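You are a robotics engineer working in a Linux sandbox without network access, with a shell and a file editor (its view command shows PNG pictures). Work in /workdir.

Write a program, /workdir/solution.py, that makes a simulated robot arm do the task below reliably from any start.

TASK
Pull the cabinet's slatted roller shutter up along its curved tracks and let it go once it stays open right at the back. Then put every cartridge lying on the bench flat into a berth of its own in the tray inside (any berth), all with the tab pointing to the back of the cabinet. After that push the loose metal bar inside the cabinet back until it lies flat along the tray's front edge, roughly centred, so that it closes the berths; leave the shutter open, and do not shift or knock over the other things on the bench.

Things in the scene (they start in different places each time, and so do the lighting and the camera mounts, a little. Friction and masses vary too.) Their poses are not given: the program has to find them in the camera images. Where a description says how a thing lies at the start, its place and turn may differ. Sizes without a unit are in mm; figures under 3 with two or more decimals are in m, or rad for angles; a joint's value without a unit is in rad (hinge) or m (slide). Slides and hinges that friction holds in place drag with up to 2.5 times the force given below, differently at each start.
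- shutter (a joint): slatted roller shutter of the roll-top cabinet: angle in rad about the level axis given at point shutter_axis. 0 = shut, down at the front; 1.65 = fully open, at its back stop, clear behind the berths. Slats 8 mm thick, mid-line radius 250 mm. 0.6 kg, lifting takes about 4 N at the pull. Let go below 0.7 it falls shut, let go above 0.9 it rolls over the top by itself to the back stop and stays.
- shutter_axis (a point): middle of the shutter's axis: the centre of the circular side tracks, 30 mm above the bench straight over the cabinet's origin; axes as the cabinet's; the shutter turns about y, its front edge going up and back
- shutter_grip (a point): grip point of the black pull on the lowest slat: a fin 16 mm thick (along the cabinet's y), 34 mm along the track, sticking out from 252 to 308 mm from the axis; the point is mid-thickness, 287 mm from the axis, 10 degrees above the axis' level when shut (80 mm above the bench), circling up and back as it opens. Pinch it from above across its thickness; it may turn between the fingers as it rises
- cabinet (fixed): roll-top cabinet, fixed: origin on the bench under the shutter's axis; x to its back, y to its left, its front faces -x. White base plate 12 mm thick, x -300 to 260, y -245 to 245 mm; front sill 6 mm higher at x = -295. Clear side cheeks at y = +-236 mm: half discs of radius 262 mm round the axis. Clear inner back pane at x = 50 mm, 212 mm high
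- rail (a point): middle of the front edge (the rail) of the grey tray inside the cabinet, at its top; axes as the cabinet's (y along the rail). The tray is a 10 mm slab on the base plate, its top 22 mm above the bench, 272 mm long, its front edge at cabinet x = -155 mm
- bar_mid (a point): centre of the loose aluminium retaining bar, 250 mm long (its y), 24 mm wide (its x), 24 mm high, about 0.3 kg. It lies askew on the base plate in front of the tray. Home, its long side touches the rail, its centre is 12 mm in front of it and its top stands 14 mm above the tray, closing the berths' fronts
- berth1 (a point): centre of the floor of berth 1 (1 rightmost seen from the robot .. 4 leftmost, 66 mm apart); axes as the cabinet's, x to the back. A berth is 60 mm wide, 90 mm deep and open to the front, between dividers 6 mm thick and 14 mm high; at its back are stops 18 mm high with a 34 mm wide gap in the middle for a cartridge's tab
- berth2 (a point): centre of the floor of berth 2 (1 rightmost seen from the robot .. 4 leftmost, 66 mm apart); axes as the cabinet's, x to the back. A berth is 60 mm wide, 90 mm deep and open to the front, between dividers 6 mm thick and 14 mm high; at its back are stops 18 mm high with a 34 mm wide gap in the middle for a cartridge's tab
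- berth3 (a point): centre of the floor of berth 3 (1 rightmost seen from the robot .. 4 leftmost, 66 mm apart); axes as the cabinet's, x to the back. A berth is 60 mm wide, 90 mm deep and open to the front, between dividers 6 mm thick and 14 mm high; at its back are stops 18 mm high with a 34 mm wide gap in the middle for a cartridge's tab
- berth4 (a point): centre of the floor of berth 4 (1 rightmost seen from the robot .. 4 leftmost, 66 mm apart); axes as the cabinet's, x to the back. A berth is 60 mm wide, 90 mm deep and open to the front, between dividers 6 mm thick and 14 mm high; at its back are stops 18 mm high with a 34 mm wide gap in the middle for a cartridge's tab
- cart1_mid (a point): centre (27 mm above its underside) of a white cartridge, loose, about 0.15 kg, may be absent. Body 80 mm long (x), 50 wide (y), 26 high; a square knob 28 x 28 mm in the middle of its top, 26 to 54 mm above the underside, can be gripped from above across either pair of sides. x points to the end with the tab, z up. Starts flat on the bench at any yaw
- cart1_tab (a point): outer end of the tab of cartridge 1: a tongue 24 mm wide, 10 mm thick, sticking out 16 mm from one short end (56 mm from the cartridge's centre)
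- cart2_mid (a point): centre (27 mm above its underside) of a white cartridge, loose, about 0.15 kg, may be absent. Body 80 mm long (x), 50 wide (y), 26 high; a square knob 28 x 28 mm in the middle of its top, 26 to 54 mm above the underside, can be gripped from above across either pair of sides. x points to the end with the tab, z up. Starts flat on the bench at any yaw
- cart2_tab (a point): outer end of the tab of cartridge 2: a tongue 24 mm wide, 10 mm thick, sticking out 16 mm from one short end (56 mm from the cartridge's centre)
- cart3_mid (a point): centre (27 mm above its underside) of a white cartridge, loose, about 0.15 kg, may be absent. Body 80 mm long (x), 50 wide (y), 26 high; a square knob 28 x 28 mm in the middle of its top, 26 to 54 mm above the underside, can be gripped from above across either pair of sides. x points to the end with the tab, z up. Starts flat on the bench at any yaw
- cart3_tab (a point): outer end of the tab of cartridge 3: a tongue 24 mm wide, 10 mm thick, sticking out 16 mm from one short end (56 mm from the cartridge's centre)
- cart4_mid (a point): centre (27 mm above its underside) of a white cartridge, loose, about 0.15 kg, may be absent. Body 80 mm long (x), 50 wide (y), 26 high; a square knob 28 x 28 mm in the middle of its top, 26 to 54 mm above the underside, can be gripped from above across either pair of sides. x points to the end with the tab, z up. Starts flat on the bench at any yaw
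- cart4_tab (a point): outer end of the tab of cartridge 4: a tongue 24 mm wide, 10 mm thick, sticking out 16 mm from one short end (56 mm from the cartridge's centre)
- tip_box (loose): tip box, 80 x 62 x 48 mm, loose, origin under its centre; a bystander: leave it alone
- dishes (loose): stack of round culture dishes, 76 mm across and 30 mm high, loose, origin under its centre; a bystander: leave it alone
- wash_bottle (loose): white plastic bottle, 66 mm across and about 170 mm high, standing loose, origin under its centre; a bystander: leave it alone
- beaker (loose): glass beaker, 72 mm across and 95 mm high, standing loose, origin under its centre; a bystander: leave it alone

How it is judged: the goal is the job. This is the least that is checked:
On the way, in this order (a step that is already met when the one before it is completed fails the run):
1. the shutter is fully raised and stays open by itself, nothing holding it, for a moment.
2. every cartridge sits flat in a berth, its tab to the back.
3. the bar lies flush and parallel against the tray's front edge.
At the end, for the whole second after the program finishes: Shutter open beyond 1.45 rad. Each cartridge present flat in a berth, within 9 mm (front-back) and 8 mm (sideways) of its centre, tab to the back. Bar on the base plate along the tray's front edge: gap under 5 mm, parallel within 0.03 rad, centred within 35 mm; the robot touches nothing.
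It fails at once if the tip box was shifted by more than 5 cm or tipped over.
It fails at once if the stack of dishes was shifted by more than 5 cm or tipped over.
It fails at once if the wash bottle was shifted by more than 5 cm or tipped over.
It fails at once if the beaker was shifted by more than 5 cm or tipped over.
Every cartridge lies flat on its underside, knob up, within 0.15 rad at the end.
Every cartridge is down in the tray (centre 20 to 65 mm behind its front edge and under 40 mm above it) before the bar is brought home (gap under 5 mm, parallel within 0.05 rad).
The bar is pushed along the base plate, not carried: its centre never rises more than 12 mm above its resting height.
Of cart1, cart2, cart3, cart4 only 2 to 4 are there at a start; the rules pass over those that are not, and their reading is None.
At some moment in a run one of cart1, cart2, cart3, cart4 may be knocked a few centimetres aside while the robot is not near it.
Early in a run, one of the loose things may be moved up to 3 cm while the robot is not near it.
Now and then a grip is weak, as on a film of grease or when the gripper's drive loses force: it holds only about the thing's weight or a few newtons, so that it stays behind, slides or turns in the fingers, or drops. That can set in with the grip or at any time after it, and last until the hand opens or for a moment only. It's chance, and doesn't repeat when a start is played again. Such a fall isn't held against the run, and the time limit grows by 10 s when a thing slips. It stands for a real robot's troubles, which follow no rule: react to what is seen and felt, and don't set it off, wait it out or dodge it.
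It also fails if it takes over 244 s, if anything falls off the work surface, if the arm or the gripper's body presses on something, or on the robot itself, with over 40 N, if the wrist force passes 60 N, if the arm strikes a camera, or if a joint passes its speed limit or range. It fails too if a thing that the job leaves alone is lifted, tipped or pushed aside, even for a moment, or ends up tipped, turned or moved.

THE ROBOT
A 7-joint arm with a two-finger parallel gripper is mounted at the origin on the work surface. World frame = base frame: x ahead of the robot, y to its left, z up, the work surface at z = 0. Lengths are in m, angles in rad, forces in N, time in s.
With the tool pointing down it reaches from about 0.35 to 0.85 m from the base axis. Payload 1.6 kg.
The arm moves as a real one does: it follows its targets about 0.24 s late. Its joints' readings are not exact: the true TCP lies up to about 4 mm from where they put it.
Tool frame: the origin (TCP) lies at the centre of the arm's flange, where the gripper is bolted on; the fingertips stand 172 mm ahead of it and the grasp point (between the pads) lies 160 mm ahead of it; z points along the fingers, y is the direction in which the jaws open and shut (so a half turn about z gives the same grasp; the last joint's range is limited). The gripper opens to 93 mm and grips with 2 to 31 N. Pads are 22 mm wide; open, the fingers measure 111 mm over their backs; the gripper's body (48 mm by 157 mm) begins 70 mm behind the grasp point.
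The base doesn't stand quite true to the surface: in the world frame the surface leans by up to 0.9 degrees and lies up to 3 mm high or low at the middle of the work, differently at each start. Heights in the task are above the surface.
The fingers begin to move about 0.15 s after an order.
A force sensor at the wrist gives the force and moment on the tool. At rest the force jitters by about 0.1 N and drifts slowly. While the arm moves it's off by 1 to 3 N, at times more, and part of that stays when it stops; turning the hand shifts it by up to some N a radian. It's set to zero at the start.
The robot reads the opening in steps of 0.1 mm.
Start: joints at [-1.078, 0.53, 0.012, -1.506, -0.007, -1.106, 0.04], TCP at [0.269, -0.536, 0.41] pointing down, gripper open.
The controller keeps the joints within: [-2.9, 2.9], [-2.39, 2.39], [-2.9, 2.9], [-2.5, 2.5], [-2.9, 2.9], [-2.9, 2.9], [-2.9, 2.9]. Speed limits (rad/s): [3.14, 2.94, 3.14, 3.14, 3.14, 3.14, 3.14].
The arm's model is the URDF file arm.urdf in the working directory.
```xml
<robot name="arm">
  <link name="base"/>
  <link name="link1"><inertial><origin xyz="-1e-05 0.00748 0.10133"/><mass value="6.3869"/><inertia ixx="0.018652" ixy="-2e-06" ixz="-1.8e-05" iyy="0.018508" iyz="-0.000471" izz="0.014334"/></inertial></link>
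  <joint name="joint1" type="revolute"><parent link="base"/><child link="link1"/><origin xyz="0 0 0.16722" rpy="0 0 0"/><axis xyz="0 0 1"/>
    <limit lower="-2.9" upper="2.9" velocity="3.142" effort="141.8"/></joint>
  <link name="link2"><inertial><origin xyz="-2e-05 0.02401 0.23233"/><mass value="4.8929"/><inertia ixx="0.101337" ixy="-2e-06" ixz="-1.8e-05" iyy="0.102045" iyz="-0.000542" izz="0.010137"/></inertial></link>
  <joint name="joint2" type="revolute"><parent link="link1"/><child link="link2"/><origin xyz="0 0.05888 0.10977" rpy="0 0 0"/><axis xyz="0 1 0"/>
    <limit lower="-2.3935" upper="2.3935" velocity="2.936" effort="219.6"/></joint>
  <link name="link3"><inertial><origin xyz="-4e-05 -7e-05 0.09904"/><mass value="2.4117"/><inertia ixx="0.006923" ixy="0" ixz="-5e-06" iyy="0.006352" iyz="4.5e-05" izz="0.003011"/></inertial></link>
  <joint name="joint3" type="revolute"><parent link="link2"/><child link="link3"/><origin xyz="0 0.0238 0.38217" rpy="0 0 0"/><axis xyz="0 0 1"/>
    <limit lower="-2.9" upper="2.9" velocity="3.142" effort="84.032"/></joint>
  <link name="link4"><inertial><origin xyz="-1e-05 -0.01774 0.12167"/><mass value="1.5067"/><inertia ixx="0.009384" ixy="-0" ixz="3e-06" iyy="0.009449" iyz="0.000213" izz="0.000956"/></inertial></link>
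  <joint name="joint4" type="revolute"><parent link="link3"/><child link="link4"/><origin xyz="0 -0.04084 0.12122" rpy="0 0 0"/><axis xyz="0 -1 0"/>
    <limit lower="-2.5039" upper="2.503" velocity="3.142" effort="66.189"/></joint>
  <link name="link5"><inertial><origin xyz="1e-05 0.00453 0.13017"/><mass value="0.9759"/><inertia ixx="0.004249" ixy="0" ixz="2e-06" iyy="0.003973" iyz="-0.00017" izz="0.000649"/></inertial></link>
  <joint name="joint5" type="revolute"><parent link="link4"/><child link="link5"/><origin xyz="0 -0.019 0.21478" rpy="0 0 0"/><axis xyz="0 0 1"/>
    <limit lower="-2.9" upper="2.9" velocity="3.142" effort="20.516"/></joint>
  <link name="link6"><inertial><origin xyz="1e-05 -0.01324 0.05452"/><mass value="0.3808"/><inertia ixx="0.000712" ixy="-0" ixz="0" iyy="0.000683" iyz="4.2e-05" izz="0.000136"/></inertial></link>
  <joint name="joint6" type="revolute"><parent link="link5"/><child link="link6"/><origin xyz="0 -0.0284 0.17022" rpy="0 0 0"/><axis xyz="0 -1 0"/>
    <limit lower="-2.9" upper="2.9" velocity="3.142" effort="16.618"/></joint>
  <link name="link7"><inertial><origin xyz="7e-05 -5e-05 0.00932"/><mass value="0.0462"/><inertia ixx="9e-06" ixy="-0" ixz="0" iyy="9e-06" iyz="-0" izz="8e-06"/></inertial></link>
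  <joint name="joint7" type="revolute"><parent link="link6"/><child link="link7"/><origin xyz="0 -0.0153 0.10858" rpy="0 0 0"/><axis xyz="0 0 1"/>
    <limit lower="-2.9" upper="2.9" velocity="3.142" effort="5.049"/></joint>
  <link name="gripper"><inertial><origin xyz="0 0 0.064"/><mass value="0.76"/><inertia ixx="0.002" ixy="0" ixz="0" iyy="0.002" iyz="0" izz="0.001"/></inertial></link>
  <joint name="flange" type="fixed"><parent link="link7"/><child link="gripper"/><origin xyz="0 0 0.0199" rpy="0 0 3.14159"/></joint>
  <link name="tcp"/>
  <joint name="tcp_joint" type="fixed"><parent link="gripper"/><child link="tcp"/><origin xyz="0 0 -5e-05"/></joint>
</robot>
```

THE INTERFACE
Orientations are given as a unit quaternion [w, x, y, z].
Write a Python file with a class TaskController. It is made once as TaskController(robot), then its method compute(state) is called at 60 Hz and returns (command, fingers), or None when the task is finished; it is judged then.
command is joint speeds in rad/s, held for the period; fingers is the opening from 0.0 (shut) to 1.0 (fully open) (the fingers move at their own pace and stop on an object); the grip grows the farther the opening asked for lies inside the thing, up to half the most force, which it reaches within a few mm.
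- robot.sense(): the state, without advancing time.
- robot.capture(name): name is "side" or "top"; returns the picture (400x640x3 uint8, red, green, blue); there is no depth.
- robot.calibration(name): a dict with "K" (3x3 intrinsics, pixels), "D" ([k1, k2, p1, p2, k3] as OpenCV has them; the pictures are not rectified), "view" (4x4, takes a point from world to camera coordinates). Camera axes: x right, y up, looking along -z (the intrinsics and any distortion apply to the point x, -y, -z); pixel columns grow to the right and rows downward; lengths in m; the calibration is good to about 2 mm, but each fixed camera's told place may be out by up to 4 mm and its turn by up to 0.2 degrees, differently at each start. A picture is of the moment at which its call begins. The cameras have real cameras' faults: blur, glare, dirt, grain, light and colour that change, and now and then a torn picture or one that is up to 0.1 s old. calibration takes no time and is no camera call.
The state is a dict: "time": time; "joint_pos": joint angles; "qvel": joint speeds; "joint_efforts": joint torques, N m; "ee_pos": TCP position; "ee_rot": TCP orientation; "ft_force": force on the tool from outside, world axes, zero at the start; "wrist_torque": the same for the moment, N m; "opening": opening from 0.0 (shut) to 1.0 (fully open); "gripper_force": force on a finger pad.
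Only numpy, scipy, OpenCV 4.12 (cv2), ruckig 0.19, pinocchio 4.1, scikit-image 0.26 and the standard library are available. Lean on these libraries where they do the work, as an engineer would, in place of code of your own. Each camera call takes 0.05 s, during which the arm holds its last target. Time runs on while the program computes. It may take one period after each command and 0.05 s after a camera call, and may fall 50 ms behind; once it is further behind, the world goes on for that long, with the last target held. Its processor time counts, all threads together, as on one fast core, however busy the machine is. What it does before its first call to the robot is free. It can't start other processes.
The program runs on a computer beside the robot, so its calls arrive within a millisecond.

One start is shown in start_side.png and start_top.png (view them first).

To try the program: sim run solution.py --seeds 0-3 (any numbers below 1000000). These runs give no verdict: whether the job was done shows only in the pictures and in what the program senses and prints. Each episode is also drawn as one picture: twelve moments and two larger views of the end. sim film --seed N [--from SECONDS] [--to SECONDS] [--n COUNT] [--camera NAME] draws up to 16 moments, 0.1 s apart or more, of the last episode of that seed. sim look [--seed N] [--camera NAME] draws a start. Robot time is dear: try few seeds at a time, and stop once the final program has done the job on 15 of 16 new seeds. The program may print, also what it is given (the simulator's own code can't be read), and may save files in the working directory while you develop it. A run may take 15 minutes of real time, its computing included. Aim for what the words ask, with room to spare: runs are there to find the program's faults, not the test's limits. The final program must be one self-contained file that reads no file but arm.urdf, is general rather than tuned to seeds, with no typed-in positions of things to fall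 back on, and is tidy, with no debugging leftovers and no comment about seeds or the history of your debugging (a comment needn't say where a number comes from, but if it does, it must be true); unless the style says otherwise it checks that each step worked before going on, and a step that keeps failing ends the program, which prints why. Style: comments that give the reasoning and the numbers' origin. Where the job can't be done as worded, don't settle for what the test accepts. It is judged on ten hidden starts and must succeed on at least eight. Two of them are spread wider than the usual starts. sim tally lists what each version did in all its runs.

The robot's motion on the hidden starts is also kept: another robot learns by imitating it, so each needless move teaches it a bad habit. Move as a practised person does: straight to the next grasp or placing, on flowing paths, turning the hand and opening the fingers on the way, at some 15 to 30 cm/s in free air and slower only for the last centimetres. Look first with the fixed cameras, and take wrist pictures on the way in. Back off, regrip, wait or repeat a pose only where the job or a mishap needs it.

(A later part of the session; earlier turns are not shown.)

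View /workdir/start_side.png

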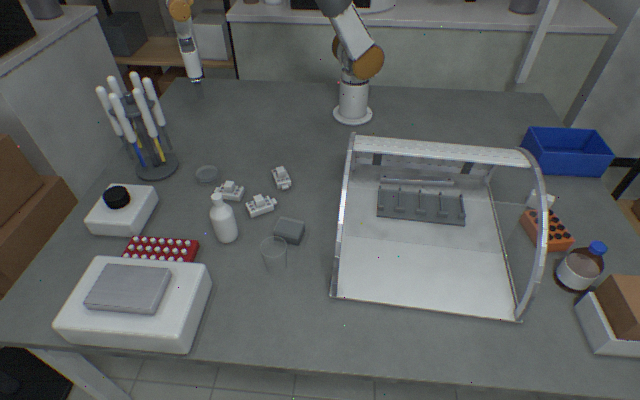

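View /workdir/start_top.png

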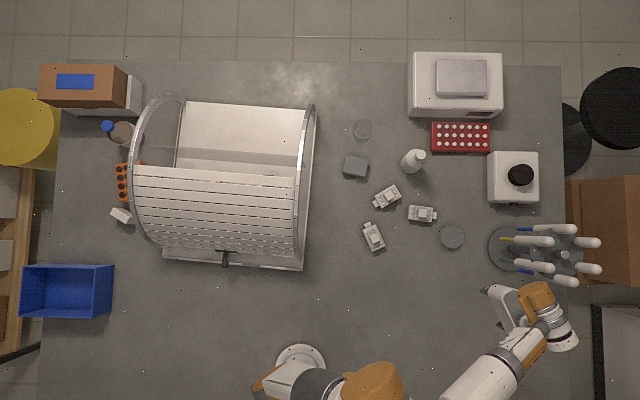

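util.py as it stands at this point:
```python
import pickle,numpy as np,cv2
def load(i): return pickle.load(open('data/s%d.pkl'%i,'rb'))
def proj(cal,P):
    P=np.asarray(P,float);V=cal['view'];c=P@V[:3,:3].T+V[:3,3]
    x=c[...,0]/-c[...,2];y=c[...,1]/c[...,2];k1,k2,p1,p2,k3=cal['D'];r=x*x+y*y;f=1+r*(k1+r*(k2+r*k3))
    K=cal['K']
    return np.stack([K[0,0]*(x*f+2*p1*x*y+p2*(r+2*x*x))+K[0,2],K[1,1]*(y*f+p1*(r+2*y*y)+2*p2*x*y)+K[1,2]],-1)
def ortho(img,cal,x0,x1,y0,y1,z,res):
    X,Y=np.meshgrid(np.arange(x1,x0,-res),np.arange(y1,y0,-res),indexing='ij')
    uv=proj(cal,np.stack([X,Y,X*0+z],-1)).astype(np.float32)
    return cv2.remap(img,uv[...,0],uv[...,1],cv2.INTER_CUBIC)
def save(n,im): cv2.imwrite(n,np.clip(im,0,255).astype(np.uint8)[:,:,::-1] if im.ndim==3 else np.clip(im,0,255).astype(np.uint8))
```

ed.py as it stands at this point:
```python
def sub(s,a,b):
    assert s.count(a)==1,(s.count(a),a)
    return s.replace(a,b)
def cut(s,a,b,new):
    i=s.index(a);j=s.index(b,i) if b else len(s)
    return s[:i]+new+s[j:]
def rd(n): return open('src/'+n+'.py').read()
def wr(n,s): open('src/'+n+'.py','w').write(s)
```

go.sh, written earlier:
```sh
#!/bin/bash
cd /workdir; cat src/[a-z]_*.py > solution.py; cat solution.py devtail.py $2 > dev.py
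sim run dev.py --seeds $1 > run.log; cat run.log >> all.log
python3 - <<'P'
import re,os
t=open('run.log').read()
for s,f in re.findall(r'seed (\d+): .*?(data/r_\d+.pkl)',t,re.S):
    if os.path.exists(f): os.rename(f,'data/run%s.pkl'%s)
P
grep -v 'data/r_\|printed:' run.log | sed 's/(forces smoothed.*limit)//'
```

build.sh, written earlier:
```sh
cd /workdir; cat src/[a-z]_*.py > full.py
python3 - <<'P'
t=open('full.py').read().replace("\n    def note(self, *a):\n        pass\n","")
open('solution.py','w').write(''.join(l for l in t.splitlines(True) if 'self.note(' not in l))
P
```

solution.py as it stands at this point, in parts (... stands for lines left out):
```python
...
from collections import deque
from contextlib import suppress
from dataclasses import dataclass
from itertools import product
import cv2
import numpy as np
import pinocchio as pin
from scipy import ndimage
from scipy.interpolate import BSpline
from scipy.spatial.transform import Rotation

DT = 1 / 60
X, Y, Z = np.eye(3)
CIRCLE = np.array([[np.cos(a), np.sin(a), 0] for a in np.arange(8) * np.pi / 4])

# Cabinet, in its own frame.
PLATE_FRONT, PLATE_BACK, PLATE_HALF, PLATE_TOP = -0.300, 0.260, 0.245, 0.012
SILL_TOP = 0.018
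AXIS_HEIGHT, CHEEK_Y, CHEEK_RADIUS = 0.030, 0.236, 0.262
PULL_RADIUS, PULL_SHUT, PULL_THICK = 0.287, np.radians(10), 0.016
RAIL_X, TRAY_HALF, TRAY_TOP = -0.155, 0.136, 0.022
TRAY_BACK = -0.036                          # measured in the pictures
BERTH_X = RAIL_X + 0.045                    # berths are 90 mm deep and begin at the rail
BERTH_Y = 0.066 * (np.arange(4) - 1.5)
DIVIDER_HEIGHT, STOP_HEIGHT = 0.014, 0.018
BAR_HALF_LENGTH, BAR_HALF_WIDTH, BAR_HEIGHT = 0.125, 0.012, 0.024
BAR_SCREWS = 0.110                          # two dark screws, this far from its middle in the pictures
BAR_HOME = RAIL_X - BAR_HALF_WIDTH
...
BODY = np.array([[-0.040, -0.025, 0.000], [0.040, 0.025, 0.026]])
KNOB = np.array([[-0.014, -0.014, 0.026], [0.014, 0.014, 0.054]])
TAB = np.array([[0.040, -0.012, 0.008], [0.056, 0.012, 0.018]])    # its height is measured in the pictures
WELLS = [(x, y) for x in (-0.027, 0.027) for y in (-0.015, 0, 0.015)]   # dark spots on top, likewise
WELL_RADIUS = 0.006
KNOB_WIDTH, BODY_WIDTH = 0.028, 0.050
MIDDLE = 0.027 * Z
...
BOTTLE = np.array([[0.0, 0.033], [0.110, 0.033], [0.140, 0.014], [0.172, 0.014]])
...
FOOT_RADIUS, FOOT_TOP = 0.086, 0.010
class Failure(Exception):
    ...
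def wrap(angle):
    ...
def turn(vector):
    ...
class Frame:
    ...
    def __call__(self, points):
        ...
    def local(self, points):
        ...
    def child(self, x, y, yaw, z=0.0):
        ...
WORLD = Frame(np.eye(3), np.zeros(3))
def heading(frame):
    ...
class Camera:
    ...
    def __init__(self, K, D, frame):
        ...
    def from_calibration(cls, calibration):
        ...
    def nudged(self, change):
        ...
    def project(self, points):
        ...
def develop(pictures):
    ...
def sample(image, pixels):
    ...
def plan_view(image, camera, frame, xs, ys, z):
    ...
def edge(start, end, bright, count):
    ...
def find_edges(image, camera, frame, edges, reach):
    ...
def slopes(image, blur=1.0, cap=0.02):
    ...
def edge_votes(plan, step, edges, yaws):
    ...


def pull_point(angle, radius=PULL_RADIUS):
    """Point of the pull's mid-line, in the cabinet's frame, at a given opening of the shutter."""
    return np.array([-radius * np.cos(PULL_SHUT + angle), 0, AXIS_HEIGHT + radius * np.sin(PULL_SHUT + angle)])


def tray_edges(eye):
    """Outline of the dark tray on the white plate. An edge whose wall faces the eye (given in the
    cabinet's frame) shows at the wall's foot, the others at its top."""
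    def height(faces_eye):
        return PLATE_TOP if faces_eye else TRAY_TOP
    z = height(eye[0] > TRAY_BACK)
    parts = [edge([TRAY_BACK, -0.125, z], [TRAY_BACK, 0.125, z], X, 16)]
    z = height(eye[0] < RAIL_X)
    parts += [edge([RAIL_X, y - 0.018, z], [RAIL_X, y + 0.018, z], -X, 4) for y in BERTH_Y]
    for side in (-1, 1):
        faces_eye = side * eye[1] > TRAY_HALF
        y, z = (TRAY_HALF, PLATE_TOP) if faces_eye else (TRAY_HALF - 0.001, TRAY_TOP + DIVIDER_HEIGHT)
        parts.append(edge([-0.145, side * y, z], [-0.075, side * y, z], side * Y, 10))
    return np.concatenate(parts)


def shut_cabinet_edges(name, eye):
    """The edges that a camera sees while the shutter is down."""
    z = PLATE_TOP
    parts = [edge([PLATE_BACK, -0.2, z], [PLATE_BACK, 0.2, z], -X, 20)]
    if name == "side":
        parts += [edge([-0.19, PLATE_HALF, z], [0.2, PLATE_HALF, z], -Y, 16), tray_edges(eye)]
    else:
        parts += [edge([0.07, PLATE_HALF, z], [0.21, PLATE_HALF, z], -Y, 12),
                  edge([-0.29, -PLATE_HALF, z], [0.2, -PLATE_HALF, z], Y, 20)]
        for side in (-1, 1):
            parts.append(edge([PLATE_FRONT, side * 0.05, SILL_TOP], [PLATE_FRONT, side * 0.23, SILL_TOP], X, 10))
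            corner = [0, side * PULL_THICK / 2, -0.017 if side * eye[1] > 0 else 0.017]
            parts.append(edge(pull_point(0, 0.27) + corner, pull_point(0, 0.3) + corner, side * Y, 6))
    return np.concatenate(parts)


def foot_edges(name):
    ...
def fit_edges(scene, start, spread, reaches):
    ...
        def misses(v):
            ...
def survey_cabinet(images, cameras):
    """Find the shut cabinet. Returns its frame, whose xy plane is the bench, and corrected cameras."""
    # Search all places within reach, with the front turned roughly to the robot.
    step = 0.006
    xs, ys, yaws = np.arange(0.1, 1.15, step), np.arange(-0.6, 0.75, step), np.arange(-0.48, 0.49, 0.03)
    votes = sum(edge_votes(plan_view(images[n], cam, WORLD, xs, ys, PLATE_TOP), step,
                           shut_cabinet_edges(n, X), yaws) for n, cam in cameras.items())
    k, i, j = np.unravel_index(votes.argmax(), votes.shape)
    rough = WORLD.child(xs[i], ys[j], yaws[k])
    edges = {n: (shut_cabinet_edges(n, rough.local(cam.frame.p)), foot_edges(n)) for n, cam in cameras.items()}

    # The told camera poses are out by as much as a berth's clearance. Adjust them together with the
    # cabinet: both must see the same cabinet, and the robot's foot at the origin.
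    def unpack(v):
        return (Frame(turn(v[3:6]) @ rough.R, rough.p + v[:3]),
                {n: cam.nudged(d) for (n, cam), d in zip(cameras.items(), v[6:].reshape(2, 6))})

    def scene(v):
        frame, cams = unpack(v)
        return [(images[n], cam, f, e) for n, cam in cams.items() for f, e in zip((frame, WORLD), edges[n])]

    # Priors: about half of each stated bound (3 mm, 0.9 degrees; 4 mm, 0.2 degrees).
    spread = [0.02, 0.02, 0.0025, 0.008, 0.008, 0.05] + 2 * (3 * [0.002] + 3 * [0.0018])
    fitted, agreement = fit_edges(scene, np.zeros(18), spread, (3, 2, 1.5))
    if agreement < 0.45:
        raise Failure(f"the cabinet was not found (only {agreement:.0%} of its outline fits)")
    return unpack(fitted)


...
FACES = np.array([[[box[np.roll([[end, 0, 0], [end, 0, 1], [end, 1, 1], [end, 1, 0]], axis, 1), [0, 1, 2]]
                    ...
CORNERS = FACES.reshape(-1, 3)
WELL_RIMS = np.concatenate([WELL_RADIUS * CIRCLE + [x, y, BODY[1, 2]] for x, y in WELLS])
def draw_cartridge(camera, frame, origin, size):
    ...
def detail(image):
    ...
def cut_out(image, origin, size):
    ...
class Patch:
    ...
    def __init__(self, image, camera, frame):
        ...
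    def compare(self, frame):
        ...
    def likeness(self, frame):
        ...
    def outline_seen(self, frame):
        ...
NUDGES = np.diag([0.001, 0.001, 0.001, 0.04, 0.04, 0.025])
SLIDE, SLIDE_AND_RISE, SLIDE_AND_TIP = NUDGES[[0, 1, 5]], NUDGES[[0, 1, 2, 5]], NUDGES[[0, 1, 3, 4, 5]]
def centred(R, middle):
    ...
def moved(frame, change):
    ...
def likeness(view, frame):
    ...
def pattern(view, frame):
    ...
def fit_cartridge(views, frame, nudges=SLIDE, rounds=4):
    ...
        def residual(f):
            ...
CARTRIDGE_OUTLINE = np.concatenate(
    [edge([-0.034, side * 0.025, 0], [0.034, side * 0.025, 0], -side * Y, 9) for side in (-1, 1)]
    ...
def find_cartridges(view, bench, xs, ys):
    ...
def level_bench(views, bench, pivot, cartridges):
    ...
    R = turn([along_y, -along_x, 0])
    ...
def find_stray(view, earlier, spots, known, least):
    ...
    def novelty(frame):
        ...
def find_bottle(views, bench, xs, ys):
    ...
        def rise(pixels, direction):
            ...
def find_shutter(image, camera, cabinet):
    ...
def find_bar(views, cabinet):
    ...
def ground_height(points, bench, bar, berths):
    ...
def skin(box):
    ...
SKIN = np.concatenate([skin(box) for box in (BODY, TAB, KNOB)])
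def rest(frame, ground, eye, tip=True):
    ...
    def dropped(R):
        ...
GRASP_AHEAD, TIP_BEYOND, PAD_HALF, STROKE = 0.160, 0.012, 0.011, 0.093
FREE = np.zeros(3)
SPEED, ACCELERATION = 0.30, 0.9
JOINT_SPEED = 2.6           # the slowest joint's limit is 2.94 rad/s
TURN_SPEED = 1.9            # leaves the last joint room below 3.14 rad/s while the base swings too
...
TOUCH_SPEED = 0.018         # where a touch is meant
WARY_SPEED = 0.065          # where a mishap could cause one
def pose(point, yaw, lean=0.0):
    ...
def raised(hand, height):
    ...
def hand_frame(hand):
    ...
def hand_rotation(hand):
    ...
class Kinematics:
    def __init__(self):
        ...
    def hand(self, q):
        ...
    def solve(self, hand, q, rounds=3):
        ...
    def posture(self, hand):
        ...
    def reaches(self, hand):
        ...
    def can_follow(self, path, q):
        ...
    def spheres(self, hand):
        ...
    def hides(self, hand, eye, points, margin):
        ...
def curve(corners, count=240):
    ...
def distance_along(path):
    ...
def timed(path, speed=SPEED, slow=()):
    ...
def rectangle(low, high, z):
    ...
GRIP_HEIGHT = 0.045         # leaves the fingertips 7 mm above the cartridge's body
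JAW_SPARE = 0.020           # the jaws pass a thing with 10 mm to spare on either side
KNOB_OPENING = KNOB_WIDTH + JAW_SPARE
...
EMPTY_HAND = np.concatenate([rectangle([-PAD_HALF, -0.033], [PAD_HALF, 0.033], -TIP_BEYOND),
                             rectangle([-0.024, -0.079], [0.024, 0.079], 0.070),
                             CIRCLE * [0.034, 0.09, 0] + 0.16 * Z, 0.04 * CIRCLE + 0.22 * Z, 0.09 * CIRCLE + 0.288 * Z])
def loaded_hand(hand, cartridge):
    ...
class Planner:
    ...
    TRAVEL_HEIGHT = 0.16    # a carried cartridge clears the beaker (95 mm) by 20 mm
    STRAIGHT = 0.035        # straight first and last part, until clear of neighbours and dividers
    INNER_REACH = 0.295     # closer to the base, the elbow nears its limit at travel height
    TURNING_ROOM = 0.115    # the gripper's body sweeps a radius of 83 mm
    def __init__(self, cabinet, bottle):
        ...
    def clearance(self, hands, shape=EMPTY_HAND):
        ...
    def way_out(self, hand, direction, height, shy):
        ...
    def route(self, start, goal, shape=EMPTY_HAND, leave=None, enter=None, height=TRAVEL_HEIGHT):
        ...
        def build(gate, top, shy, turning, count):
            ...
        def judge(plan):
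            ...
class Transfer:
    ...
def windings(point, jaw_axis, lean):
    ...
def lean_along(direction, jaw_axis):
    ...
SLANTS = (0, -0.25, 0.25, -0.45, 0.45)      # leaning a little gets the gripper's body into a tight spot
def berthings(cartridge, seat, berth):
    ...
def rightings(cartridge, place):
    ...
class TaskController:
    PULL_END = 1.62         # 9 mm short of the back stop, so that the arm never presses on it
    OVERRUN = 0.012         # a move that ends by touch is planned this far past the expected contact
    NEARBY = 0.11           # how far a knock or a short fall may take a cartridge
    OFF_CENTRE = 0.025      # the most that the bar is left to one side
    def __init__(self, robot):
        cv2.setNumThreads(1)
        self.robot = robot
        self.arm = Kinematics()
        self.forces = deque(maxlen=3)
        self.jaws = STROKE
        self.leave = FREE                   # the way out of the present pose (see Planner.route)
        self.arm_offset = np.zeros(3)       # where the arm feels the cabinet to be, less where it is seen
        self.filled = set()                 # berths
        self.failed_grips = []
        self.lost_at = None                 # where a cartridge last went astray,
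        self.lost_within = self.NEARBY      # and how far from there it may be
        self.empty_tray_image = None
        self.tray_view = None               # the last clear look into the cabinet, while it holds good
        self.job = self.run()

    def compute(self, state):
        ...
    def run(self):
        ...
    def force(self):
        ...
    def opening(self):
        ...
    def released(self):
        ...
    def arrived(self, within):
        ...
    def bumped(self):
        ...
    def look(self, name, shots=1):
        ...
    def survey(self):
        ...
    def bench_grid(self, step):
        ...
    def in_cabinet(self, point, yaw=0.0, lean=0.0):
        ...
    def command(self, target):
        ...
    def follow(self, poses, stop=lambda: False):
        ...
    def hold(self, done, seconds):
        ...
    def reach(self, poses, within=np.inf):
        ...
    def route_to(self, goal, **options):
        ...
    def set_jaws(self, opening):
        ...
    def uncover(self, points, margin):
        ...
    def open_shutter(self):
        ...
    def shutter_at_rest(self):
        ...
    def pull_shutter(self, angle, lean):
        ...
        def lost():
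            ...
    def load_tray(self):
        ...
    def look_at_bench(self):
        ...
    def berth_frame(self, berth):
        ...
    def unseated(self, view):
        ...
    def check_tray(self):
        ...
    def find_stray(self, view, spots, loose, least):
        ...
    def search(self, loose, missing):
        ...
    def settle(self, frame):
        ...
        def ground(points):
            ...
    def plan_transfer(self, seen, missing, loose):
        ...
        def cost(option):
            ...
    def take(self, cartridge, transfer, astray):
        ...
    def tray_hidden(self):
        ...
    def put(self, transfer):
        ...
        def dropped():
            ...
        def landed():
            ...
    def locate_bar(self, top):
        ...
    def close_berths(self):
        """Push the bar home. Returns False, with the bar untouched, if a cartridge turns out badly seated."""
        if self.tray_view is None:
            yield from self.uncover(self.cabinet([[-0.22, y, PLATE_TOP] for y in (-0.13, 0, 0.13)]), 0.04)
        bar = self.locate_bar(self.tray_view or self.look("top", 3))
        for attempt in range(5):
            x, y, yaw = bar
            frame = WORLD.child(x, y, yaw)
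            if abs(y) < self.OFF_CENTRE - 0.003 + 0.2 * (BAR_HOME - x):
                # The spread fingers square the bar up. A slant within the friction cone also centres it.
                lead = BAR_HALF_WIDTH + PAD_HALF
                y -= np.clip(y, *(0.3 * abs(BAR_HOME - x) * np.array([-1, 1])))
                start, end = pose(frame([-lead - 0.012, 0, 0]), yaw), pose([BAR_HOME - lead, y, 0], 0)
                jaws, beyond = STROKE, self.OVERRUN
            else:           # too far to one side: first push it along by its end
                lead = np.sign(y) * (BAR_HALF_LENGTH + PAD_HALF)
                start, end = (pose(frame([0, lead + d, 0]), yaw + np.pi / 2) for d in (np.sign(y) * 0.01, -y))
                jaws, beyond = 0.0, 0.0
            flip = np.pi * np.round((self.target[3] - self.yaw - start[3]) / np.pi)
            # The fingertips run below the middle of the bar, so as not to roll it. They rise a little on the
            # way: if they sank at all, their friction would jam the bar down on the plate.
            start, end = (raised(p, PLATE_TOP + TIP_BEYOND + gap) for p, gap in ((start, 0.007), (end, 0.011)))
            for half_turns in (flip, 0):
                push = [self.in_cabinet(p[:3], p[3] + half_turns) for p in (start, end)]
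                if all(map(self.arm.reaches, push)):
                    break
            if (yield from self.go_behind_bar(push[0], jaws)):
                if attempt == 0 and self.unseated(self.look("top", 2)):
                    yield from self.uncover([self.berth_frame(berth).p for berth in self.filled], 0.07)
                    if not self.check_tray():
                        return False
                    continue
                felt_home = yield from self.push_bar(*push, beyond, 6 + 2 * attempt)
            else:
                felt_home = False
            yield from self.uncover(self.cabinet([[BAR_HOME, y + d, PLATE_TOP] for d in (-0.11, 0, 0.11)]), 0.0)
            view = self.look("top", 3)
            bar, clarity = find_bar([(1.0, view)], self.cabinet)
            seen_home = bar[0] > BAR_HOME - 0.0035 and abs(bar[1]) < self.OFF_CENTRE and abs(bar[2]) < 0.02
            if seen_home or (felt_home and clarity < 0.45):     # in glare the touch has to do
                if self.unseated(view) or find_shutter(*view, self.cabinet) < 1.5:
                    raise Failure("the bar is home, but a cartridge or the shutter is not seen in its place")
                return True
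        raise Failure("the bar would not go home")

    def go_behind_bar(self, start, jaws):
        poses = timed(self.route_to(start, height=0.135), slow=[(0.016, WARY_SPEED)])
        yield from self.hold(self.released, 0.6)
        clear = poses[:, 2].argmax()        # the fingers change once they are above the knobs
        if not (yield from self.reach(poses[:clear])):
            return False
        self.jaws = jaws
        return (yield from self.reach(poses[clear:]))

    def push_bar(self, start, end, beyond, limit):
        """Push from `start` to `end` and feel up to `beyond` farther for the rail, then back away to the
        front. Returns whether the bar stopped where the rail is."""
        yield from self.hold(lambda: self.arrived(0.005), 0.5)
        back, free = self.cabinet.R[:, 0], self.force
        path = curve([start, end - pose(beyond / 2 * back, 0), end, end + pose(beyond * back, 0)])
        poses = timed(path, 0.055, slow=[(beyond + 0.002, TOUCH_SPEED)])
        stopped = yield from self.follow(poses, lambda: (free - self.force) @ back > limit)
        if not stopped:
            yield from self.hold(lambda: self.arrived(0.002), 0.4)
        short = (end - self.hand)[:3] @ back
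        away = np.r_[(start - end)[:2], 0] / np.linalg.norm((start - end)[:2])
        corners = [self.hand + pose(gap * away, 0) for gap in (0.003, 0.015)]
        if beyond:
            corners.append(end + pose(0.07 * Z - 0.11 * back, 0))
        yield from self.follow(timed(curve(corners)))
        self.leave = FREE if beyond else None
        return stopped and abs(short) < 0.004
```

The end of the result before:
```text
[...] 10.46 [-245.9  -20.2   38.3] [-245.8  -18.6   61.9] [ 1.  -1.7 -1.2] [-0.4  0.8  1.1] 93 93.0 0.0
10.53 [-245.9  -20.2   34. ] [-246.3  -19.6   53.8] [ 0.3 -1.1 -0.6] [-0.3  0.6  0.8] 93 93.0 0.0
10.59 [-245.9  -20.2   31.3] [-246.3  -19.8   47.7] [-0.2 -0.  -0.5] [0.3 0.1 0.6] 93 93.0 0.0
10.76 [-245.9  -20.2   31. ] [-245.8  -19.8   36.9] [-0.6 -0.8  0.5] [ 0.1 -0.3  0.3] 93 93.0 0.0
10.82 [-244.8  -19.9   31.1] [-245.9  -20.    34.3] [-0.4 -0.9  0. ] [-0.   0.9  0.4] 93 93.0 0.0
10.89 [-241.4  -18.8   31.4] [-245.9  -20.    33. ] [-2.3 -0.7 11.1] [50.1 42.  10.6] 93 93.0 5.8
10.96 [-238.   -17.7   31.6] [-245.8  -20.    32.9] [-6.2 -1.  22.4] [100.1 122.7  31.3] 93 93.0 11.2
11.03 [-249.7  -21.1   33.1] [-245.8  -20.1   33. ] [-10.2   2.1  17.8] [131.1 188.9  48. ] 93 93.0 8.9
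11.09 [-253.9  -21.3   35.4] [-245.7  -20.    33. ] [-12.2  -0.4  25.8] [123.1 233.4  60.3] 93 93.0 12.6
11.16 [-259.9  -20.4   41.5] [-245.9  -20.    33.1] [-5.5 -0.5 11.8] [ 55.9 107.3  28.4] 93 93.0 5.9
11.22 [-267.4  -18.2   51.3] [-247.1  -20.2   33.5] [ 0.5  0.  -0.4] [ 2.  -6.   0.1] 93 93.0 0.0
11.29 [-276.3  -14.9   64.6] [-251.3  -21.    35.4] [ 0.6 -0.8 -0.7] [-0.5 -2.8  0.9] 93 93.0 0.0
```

```bash
cd /workdir; cat > inject5.py <<'E'

_D=TaskController
class TaskController(_D):
    def run(s):
        s.joints, s.target = np.array(s.state["joint_pos"]), s.hand
        s.survey();s.jaws=0.02
        p=timed(s.route_to(s.in_cabinet(np.array([-.335,.1,-.002]))),slow=[(.028,.02)])
        yield from s.follow(p,lambda:s.hand[2]<.04 and s.force[2]>4)
        print('touch',*(s.hand[:3]*1e3).round(1),'err %.1f'%(s.cabinet.local(s.hand[:3])[2]*1e3-12))
        s.target=raised(s.hand,.02);yield from s.hold(lambda:False,.1)
E
mkdir -p keep; cp data/run*.pkl keep/; ./go.sh 0-11,13,17,21 inject5.py | grep 'ran\|touch\|stopped' | paste - - | tee probe.log; cp keep/* data/
```

```text
seed 0: ran (6.12 s, 0.25 s of it while the program computed)	    touch 376.6 250.3 19.0 err 1.9
seed 1: ran (6.38 s, 0.27 s of it while the program computed)	    touch 321.8 324.2 16.0 err 1.3
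seed 2: ran (6.75 s, 0.35 s of it while the program computed)	    touch 299.3 357.1 16.8 err -1.1
seed 3: ran (6.42 s, 0.27 s of it while the program computed)	    touch 354.2 294.6 9.5 err -1.2
seed 4: ran (6.44 s, 0.29 s of it while the program computed)	    touch 355.9 361.1 17.3 err 3.4
seed 5: ran (6.52 s, 0.23 s of it while the program computed)	    touch 294.4 343.9 18.4 err 0.4
seed 6: ran (6.27 s, 0.27 s of it while the program computed)	    touch 350.4 312.7 19.3 err 3.1
seed 7: ran (6.69 s, 0.23 s of it while the program computed)	    touch 280.6 372.1 18.6 err -0.3
seed 8: ran (6.54 s, 0.29 s of it while the program computed)	    touch 342.4 355.7 14.0 err 0.6
seed 9: ran (6.42 s, 0.26 s of it while the program computed)	    touch 336.6 332.3 12.8 err 0.9
seed 10: ran (6.1 s, 0.22 s of it while the program computed)	    touch 293.1 356.6 20.4 err 9.9
seed 11: ran (6.81 s, 0.26 s of it while the program computed)	    touch 269.4 387.8 6.7 err 0.7
seed 13: ran (6.57 s, 0.32 s of it while the program computed)	    touch 381.3 352.0 17.3 err 0.8
seed 17: ran (6.19 s, 0.28 s of it while the program computed)	    touch 301.9 363.0 19.1 err 10.0
seed 21: ran (6.35 s, 0.3 s of it while the program computed)	    touch 369.0 285.8 15.3 err 0.3
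```

```bash
cd /workdir; cat > t_z.py <<'E'
from util import *
import solution as S,re
from solution import *
np.set_printoptions(precision=1,suppress=True,linewidth=200)
T={int(m[0]):np.array(m[1:],float)/1e3 for m in re.findall(r'seed (\d+).*touch (\S+) (\S+) (\S+)',open('probe.log').read())}
orig=S.shut_cabinet_edges;fe=S.fit_edges;AG=[]
def fe2(*a):
    r=fe(*a);AG.append(r[1]*100);return r
S.fit_edges=fe2
def var(k):
    def f(n,eye):
        e=orig(n,eye)
        if n=='side':
            if k=='foot': e[:20,0,2]=0
            if k=='drop': e=e[20:]
        return e
    return f
for k in('top','foot','drop'):
    S.shut_cabinet_edges=var(k);E=[];P=[];AG.clear()
    for i in range(24):
        d=load(i);cams={n:Camera.from_calibration(d[n+'_cal']) for n in('top','side')}
        F,c=survey_cabinet({n:develop(d[n][:3]) for n in cams},cams);P.append(pin.log3(F.R)[1]*1e3)
        if i in T:E.append(F.local(T[i])[2]*1e3-12)
    print(k,np.array(E),'\n  pitch',np.array(P),'\n  agree',np.array(AG).round())
E
OMP_NUM_THREADS=1 python3 t_z.py
```

```text
top [ 1.9  1.5 -1.  -1.3  3.5  0.4  2.9 -0.4  0.5  0.8 10.   0.8  0.9 10.3  0.2] 
  pitch [  7.5  16.3   3.8  -4.5  13.   10.1  10.6   8.2   7.   11.6  -4.2  -4.   -0.5  12.7   3.2   6.7   7.2 -10.1  -4.1   3.7  -2.2  13.4  10.1   1.4] 
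  agree [100.  97. 100.  94. 100. 100.  97.  99.  99.  97. 100. 100. 100.  99.  99.  97.  99. 100. 100. 100. 100.  96. 100. 100.]
foot [ 7.5  7.4  5.5  5.2 10.   6.6  9.6  6.7  6.7  6.8 15.3  7.1  7.2 15.7  6.3] 
  pitch [ -7.    2.3 -12.4 -18.   -3.8  -7.   -5.3  -9.4  -8.2  -3.5 -19.9 -21.5 -12.8  -2.   -9.8 -10.2  -9.4 -25.1 -17.8 -12.3 -17.5  -2.7  -4.2 -14.5] 
  agree [100.  97. 100.  94. 100.  98.  97. 100. 100. 100. 100. 100. 100.  99. 100.  96.  99.  97. 100. 100. 100.  96. 100. 100.]
drop [ 3.3  2.8 -1.3 -3.8 11.5  0.3  3.6  0.8 -1.   0.3  9.9  0.6  4.8  9.3 -0.1] 
  pitch [ 5.7 13.3  4.9  1.  -2.3  9.6  8.6  5.6 11.  12.3 -2.8 -3.5  5.4  6.6  6.1  9.8 10.1 -5.  -7.3  4.8  1.4 14.1  9.3  4.6] 
  agree [100.  96. 100.  93.  87. 100.  97. 100.  99.  96. 100. 100. 100.  84.  98.  98.  98.  94.  83. 100. 100.  96. 100. 100.]
```

```bash
cd /workdir; OMP_NUM_THREADS=1 python3 - <<'E'
from util import *
from solution import *
np.set_printoptions(precision=1,suppress=True,linewidth=200)
R=[]
for i in (10,17,2):
    d=load(i);cams={n:Camera.from_calibration(d[n+'_cal']) for n in('top','side')};ims={n:develop(d[n][:3]) for n in cams}
    F,c=survey_cabinet(ims,cams);r=[]
    for n in c:
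        p=np.exp(plan_view(ims[n],c[n],F,np.arange(.3,-.33,-.001),np.arange(.29,-.29,-.001),.012));p=np.dstack([p/p.max()*255]*3).astype(np.uint8)
        eye=F.local(c[n].frame.p)
        for q in shut_cabinet_edges(n,eye)[::2,0]:
            q=q+(q-eye)*(.012-q[2])/(q-eye)[2];cv2.circle(p,(round((.29-q[1])*1e3),round((.3-q[0])*1e3)),1,(255,0,0),-1)
        r.append(p);print(i,n,(c[n].frame.p-cams[n].frame.p)*1e3,pin.log3(c[n].frame.R@cams[n].frame.R.T)*1e3)
    R.append(np.vstack(r))
save('a.png',np.hstack(R))
E
```

View /workdir/a.png

```text
10 top [-0.5 -0.7  1.5] [-0.  -0.3  1.4]
10 side [ 1.8 -1.2 -0.6] [-1.6 -0.7  0.2]
17 top [ 1.3 -0.9 -0.7] [-1.2 -1.9  1.4]
17 side [ 2.4 -0.2  1.4] [-0.1  0.6 -1. ]
2 top [-1.5 -0.4  0.7] [-0.5  1.2  0.6]
2 side [-0.4 -1.2  1.3] [-1.6  2.9  1. ]
```

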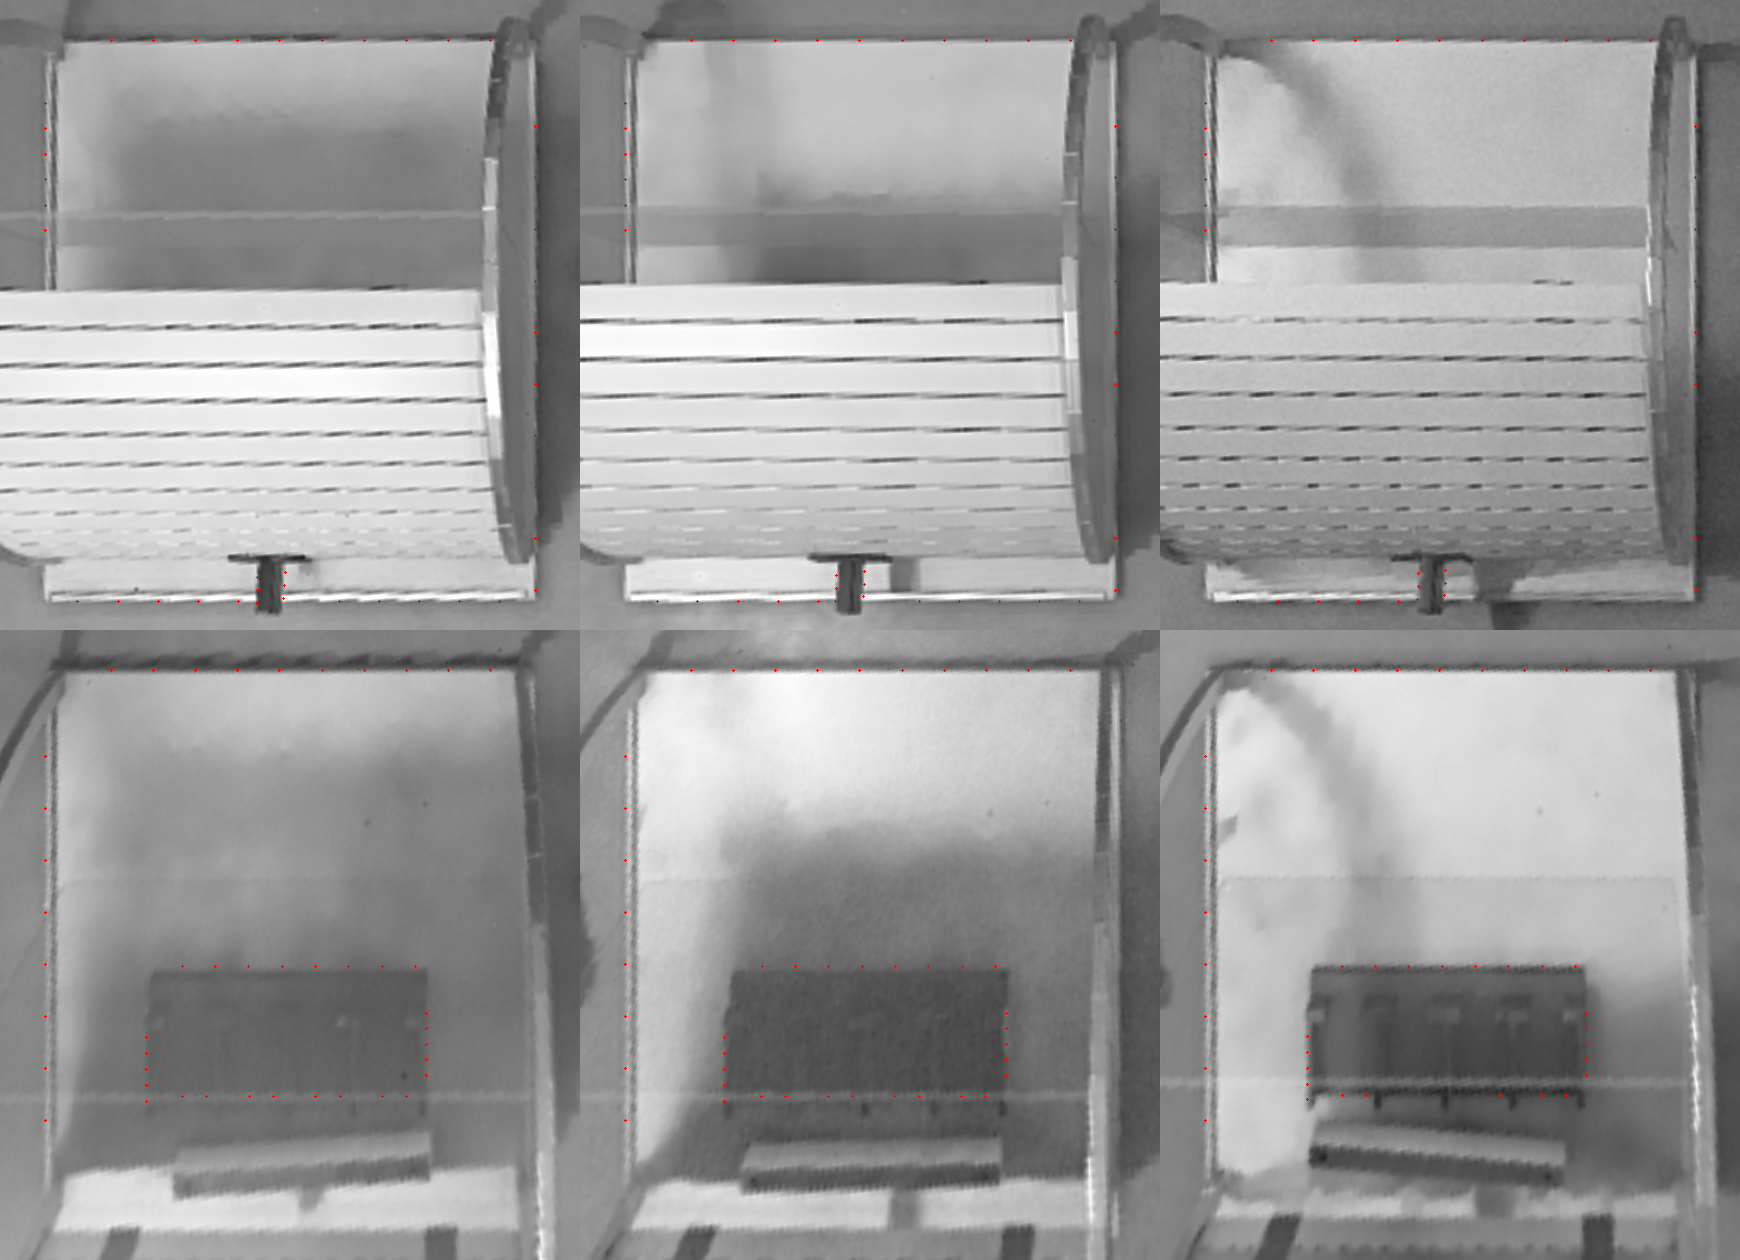

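```bash
cd /workdir; python3 - <<'E'
from ed import *
s=rd('a_head');s=sub(s,"SILL_TOP = 0.018\n","SILL_TOP = 0.018\nPANE_X, PANE_TOP = 0.050, 0.212\n");wr('a_head',s)
s=rd('b_cab')
s=cut(s,"def tray_edges","    for side in (-1, 1):\n        faces_eye",'''def tray_edges(eye):
    """Outline of the dark tray on the white plate, from an eye behind it (in the cabinet's frame). An edge
    whose wall faces the eye shows at the wall's foot, the others at its top."""
    parts = [edge([TRAY_BACK, -0.125, PLATE_TOP], [TRAY_BACK, 0.125, PLATE_TOP], X, 16)]
    # The bright top of the back pane crosses the view, and would be taken for the rail when close to it.
    pane_at = PANE_X - (eye[0] - PANE_X) * (PANE_TOP - TRAY_TOP) / (eye[2] - PANE_TOP)
    if abs(pane_at - RAIL_X) > 0.018:
        parts += [edge([RAIL_X, y - 0.018, TRAY_TOP], [RAIL_X, y + 0.018, TRAY_TOP], -X, 4) for y in BERTH_Y]
''')
s=sub(s,"shut_cabinet_edges(n, X), yaws) for n, cam in cameras.items())","shut_cabinet_edges(n, cam.frame.p), yaws) for n, cam in cameras.items())")
wr('b_cab',s)
s=rd('f_job')
s=cut(s,"            # The fingertips run below","            for half_turns","")
s=sub(s,"self.in_cabinet(p[:3], p[3] + half_turns)","self.in_cabinet(p[:3] + self.push_height * Z, p[3] + half_turns)")
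s=sub(s,"        self.failed_grips = []\n","        self.failed_grips = []\n        self.push_height = PLATE_TOP + BAR_HEIGHT / 2 + TIP_BEYOND      # fingertips half way up the bar\n")
s=sub(s,"timed(path, 0.055, slow","timed(path, WARY_SPEED, slow")
s=sub(s,"        away = np.r_[","        self.mind_the_plate(short > 0.006)\n        away = np.r_[")
s=sub(s,"""        return (yield from self.reach(poses[clear:]))
""",'''        there = yield from self.reach(poses[clear:])
        self.mind_the_plate(not there)
        return there

    def mind_the_plate(self, stopped_early):
        """Fingers stopped short near pushing height have probably met the plate: push higher next time."""
        height = self.cabinet.local(self.hand[:3])[2]
        if stopped_early and height < self.push_height + 0.008:
            self.push_height = min(self.push_height + 0.005, PLATE_TOP + BAR_HEIGHT + TIP_BEYOND - 0.004)
''')
wr('f_job',s)
E
bash build.sh; sed -i "s/for k in('top','foot','drop')/for k in('top',)/" t_z.py; OMP_NUM_THREADS=1 python3 t_z.py; ./go.sh 17,21,22,23 | grep -v 'drawn\| loose\|settle\|plan'
```

```text
top [ 1.9  2.3  0.6 -1.3  3.8  2.7  3.1  1.7  0.5  1.4  5.1 -2.4  0.9  4.9  0.2] 
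  pitch [ 7.5 14.5  0.4 -4.5 12.3  4.9 10.   3.8  7.  10.3  5.8  2.7 -0.5 12.7  3.2  6.7  5.3 -0.3 -4.1  3.7 -2.2 13.4  9.1 -0.1] 
  agree [100.  96. 100.  94. 100. 100.  98. 100.  99.  97. 100. 100. 100.  99.  99.  97.  99.  98. 100. 100. 100.  96. 100. 100.]
seed 17: ran (50.49 s, 0.72 s of it while the program computed)
  peaks : {'wrist_N': 18.27, 'joint_speed': 0.64}
    0.0 survey [0.63 0.26 0.  ] -0.02 4 [-2.56 -2.79 -2.27 -1.8 ]
    15.5 put [ 0.23 -0.05  3.62] [-1.71 -0.47  3.78]
    20.0 berth 3 -2.97 -1.08 -0.00 0.33 0.25
    24.8 put [ 0.19 -0.18  1.96] [-1.13 -0.35  4.41]
    28.9 berth 2 -4.61 -0.85 0.00 0.39 0.30
    28.9 berth 3 -2.75 -1.23 0.00 0.37 0.29
    33.0 put [ 0.24 -0.07  1.24] [-0.9  -0.83  2.88]
    36.7 berth 1 -4.62 -1.00 0.01 0.44 0.33
    36.7 berth 2 -4.65 -1.39 0.01 0.42 0.32
    36.7 berth 3 -2.83 -1.19 0.01 0.38 0.29
    41.0 put [ 0.28 -0.17  0.17] [-1.13 -0.13  1.7 ]
    41.1 bar [-214.    -5.5   32. ] 0.80
    42.9 berth 0 -6.42 -1.61 0.01 0.48 0.35
    42.9 berth 1 -4.71 -1.30 0.01 0.46 0.35
    42.9 berth 2 -4.58 -1.55 0.02 0.43 0.34
    42.9 berth 3 -2.96 -1.50 0.00 0.38 0.29
    44.6 push True -2.89 [-6.93  2.09  4.54]
    45.6 bar after [-172.   -1.  -24.] 0.90 True
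    48.0 push True -2.94 [-8.38  0.27  9.14]
    48.9 bar after [-167.5   -1.    16. ] 0.86 True
    48.9 berth 0 -5.25 -0.74 0.01 0.43 0.32
    48.9 berth 1 -3.31 -1.44 0.01 0.42 0.32
    48.9 berth 2 -3.79 -1.45 -0.00 0.39 0.30
    48.9 berth 3 -2.10 -1.62 0.01 0.34 0.23
    Done: 4 cartridges are berthed, the bar is home and the shutter is open.
seed 21: ran (35.57 s, 0.4 s of it while the program computed)
  peaks : {'wrist_N': 18.19, 'joint_speed': 0.3}
    0.0 survey [ 0.7   0.16 -0.  ] -0.07 3 [-0.45 -0.73 -0.62]
    14.5 put [ 0.67 -0.19  0.72] [ 1.37 -0.26  4.13]
    18.3 berth 2 -2.11 -1.02 0.00 0.59 0.39
    22.3 put [ 0.72 -0.15 -0.57] [ 1.2  -0.49  3.29]
    25.8 berth 1 -2.75 -0.85 -0.00 0.57 0.41
    25.8 berth 2 -2.14 -1.04 0.00 0.56 0.36
    29.7 put [ 0.73 -0.12 -0.27] [ 1.5  -1.04  3.49]
    29.7 bar [-209.5   20.   -88. ] 0.74
    31.6 berth 0 -2.41 -0.86 -0.01 0.58 0.41
    31.6 berth 1 -2.81 -0.83 0.00 0.59 0.43
    31.6 berth 2 -1.96 -1.08 0.00 0.57 0.36
    33.1 push True 0.17 [-5.92  2.31  4.13]
    34.0 bar after [-167.5    9.5    0. ] 0.93 True
    34.0 berth 0 -1.04 -0.93 -0.01 0.48 0.33
    34.0 berth 1 -0.93 -0.80 -0.01 0.45 0.29
    34.0 berth 2 -0.66 -1.13 0.00 0.46 0.29
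    Done: 3 cartridges are berthed, the bar is home and the shutter is open.
seed 22: ran (46.11 s, 0.59 s of it while the program computed)
  peaks : {'wrist_N': 19.01, 'joint_speed': 0.52}
    0.0 survey [ 0.65  0.27 -0.  ] 0.02 4 [0.98 1.17 1.16 0.65]
    14.8 put [0.43 0.36 0.62] [-1.2  -0.48  2.99]
    19.0 berth 3 -2.18 -0.63 -0.01 0.53 0.35
    23.2 put [ 0.76  0.38 -0.16] [ 0.64 -0.45  3.91]
    27.6 berth 2 -1.65 -0.57 0.00 0.58 0.35
    27.6 berth 3 -2.20 -1.04 -0.00 0.43 0.30
    32.1 put [ 0.9  0.3 -0.8] [ 0.45 -0.07  4.11]
    35.9 berth 1 -1.92 0.08 -0.03 0.55 0.36
    35.9 berth 2 -1.44 -0.67 -0.01 0.55 0.34
    35.9 berth 3 -2.27 -0.97 -0.01 0.43 0.30
    40.2 put [ 0.61  0.12 -0.69] [-0.56  0.53  2.2 ]
    40.2 bar [-212.5   21.5   56. ] 0.69
    42.1 berth 0 -2.49 -0.29 -0.01 0.58 0.35
    42.1 berth 1 -1.24 0.15 -0.01 0.53 0.32
    42.1 berth 2 -1.47 -0.43 -0.01 0.55 0.33
    42.1 berth 3 -2.25 -0.97 -0.00 0.45 0.29
    43.6 push True -0.23 [-6.23  1.77  5.16]
    44.5 bar after [-167.5    8.     0. ] 0.95 True
    44.5 berth 0 -2.28 -0.59 0.00 0.47 0.29
    44.5 berth 1 -0.67 -0.04 0.01 0.45 0.26
    44.5 berth 2 -1.20 -1.12 -0.01 0.42 0.27
    44.5 berth 3 -1.32 -1.07 -0.01 0.41 0.27
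    Done: 4 cartridges are berthed, the bar is home and the shutter is open.
seed 23: ran (82.25 s, 5.58 s of it while the program computed)
  peaks : {'wrist_N': 24.52, 'joint_speed': 0.36}
    0.0 survey [0.6  0.27 0.  ] -0.06 4 [-0.32 -0.27 -0.34 -0.23]
    14.9 put [0.65 0.19 0.07] [-0.22  0.49  2.14]
    19.1 berth 3 -0.50 -1.40 0.02 0.49 0.25
    23.8 put [ 0.59  0.4  -0.57] [-1.64  0.25  3.21]
    28.4 berth 2 -4.05 -0.56 0.01 0.58 0.42
    28.4 berth 3 -0.45 -1.72 0.02 0.45 0.28
    33.0 put [ 0.62  0.23 -1.63] [-1.2   1.01  3.93]
    37.0 berth 1 -6.43 -0.05 -0.04 0.17 0.10
    37.0 berth 2 -3.93 -0.79 0.01 0.50 0.33
    37.0 berth 3 -0.54 -1.72 0.03 0.44 0.26
    37.0 berth 1 -6.46 0.33 -0.04 0.16 0.10
    37.0 berth 2 -3.93 -0.85 0.01 0.50 0.33
    37.0 berth 3 -0.49 -1.77 0.02 0.45 0.26
    The cartridge in berth 2 is not seated.
    41.5 put [ 0.62  0.34 -1.07] [-0.86  1.11  1.51]
    The hand met something on its way.
    44.4 pattern 0.15
    44.4 bar [-212.5   12.5  -48. ] 0.73
    A cartridge slipped from the fingers.
    48.3 drop [-117.42  -51.84  112.54]
    49.9 pattern 0.15
    49.9 bar [-212.5   14.   -48. ] 0.73
    A cartridge slipped from the fingers.
    52.4 drop [-117.75  -52.44  112.83]
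    54.1 pattern 0.15
    54.1 bar [-212.5   14.   -48. ] 0.73
    A cartridge slipped from the fingers.
    56.8 drop [-117.74  -52.22  112.62]
    58.4 pattern 0.15
    58.4 bar [-212.5   14.   -48. ] 0.73
    A cartridge slipped from the fingers.
    61.1 drop [-117.48  -52.32  112.79]
    62.7 pattern 0.15
    62.7 bar [-212.5   12.5  -48. ] 0.73
    A cartridge slipped from the fingers.
    65.4 drop [-117.84  -52.21  112.72]
    67.0 pattern 0.15
    67.0 bar [-212.5   14.   -48. ] 0.72
    A cartridge slipped from the fingers.
    69.6 drop [-117.54  -51.93  112.5 ]
    71.2 pattern 0.15
    71.2 bar [-212.5   14.   -48. ] 0.73
    75.3 put [0.49 0.29 6.26] [-0.95  1.97  5.21]
    76.9 bar [-212.5   14.   -48. ] 0.73
    78.1 berth 0 -2.69 -0.87 -0.01 0.52 0.38
    78.1 berth 1 -1.09 -0.34 0.00 0.54 0.38
    78.1 berth 2 -4.19 -0.92 0.01 0.50 0.36
    78.1 berth 3 -0.39 -1.80 0.03 0.44 0.27
    79.7 push True -0.67 [-6.42  1.46  5.21]
    80.6 bar after [-169.     3.5   -8. ] 0.91 True
    80.6 berth 0 -2.07 -1.05 -0.00 0.45 0.30
    80.6 berth 1 -0.50 -0.40 0.00 0.48 0.30
    80.6 berth 2 -2.96 -1.04 0.01 0.41 0.26
    80.6 berth 3 0.39 -1.75 0.03 0.38 0.22
    Done: 4 cartridges are berthed, the bar is home and the shutter is open.
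4 run
```

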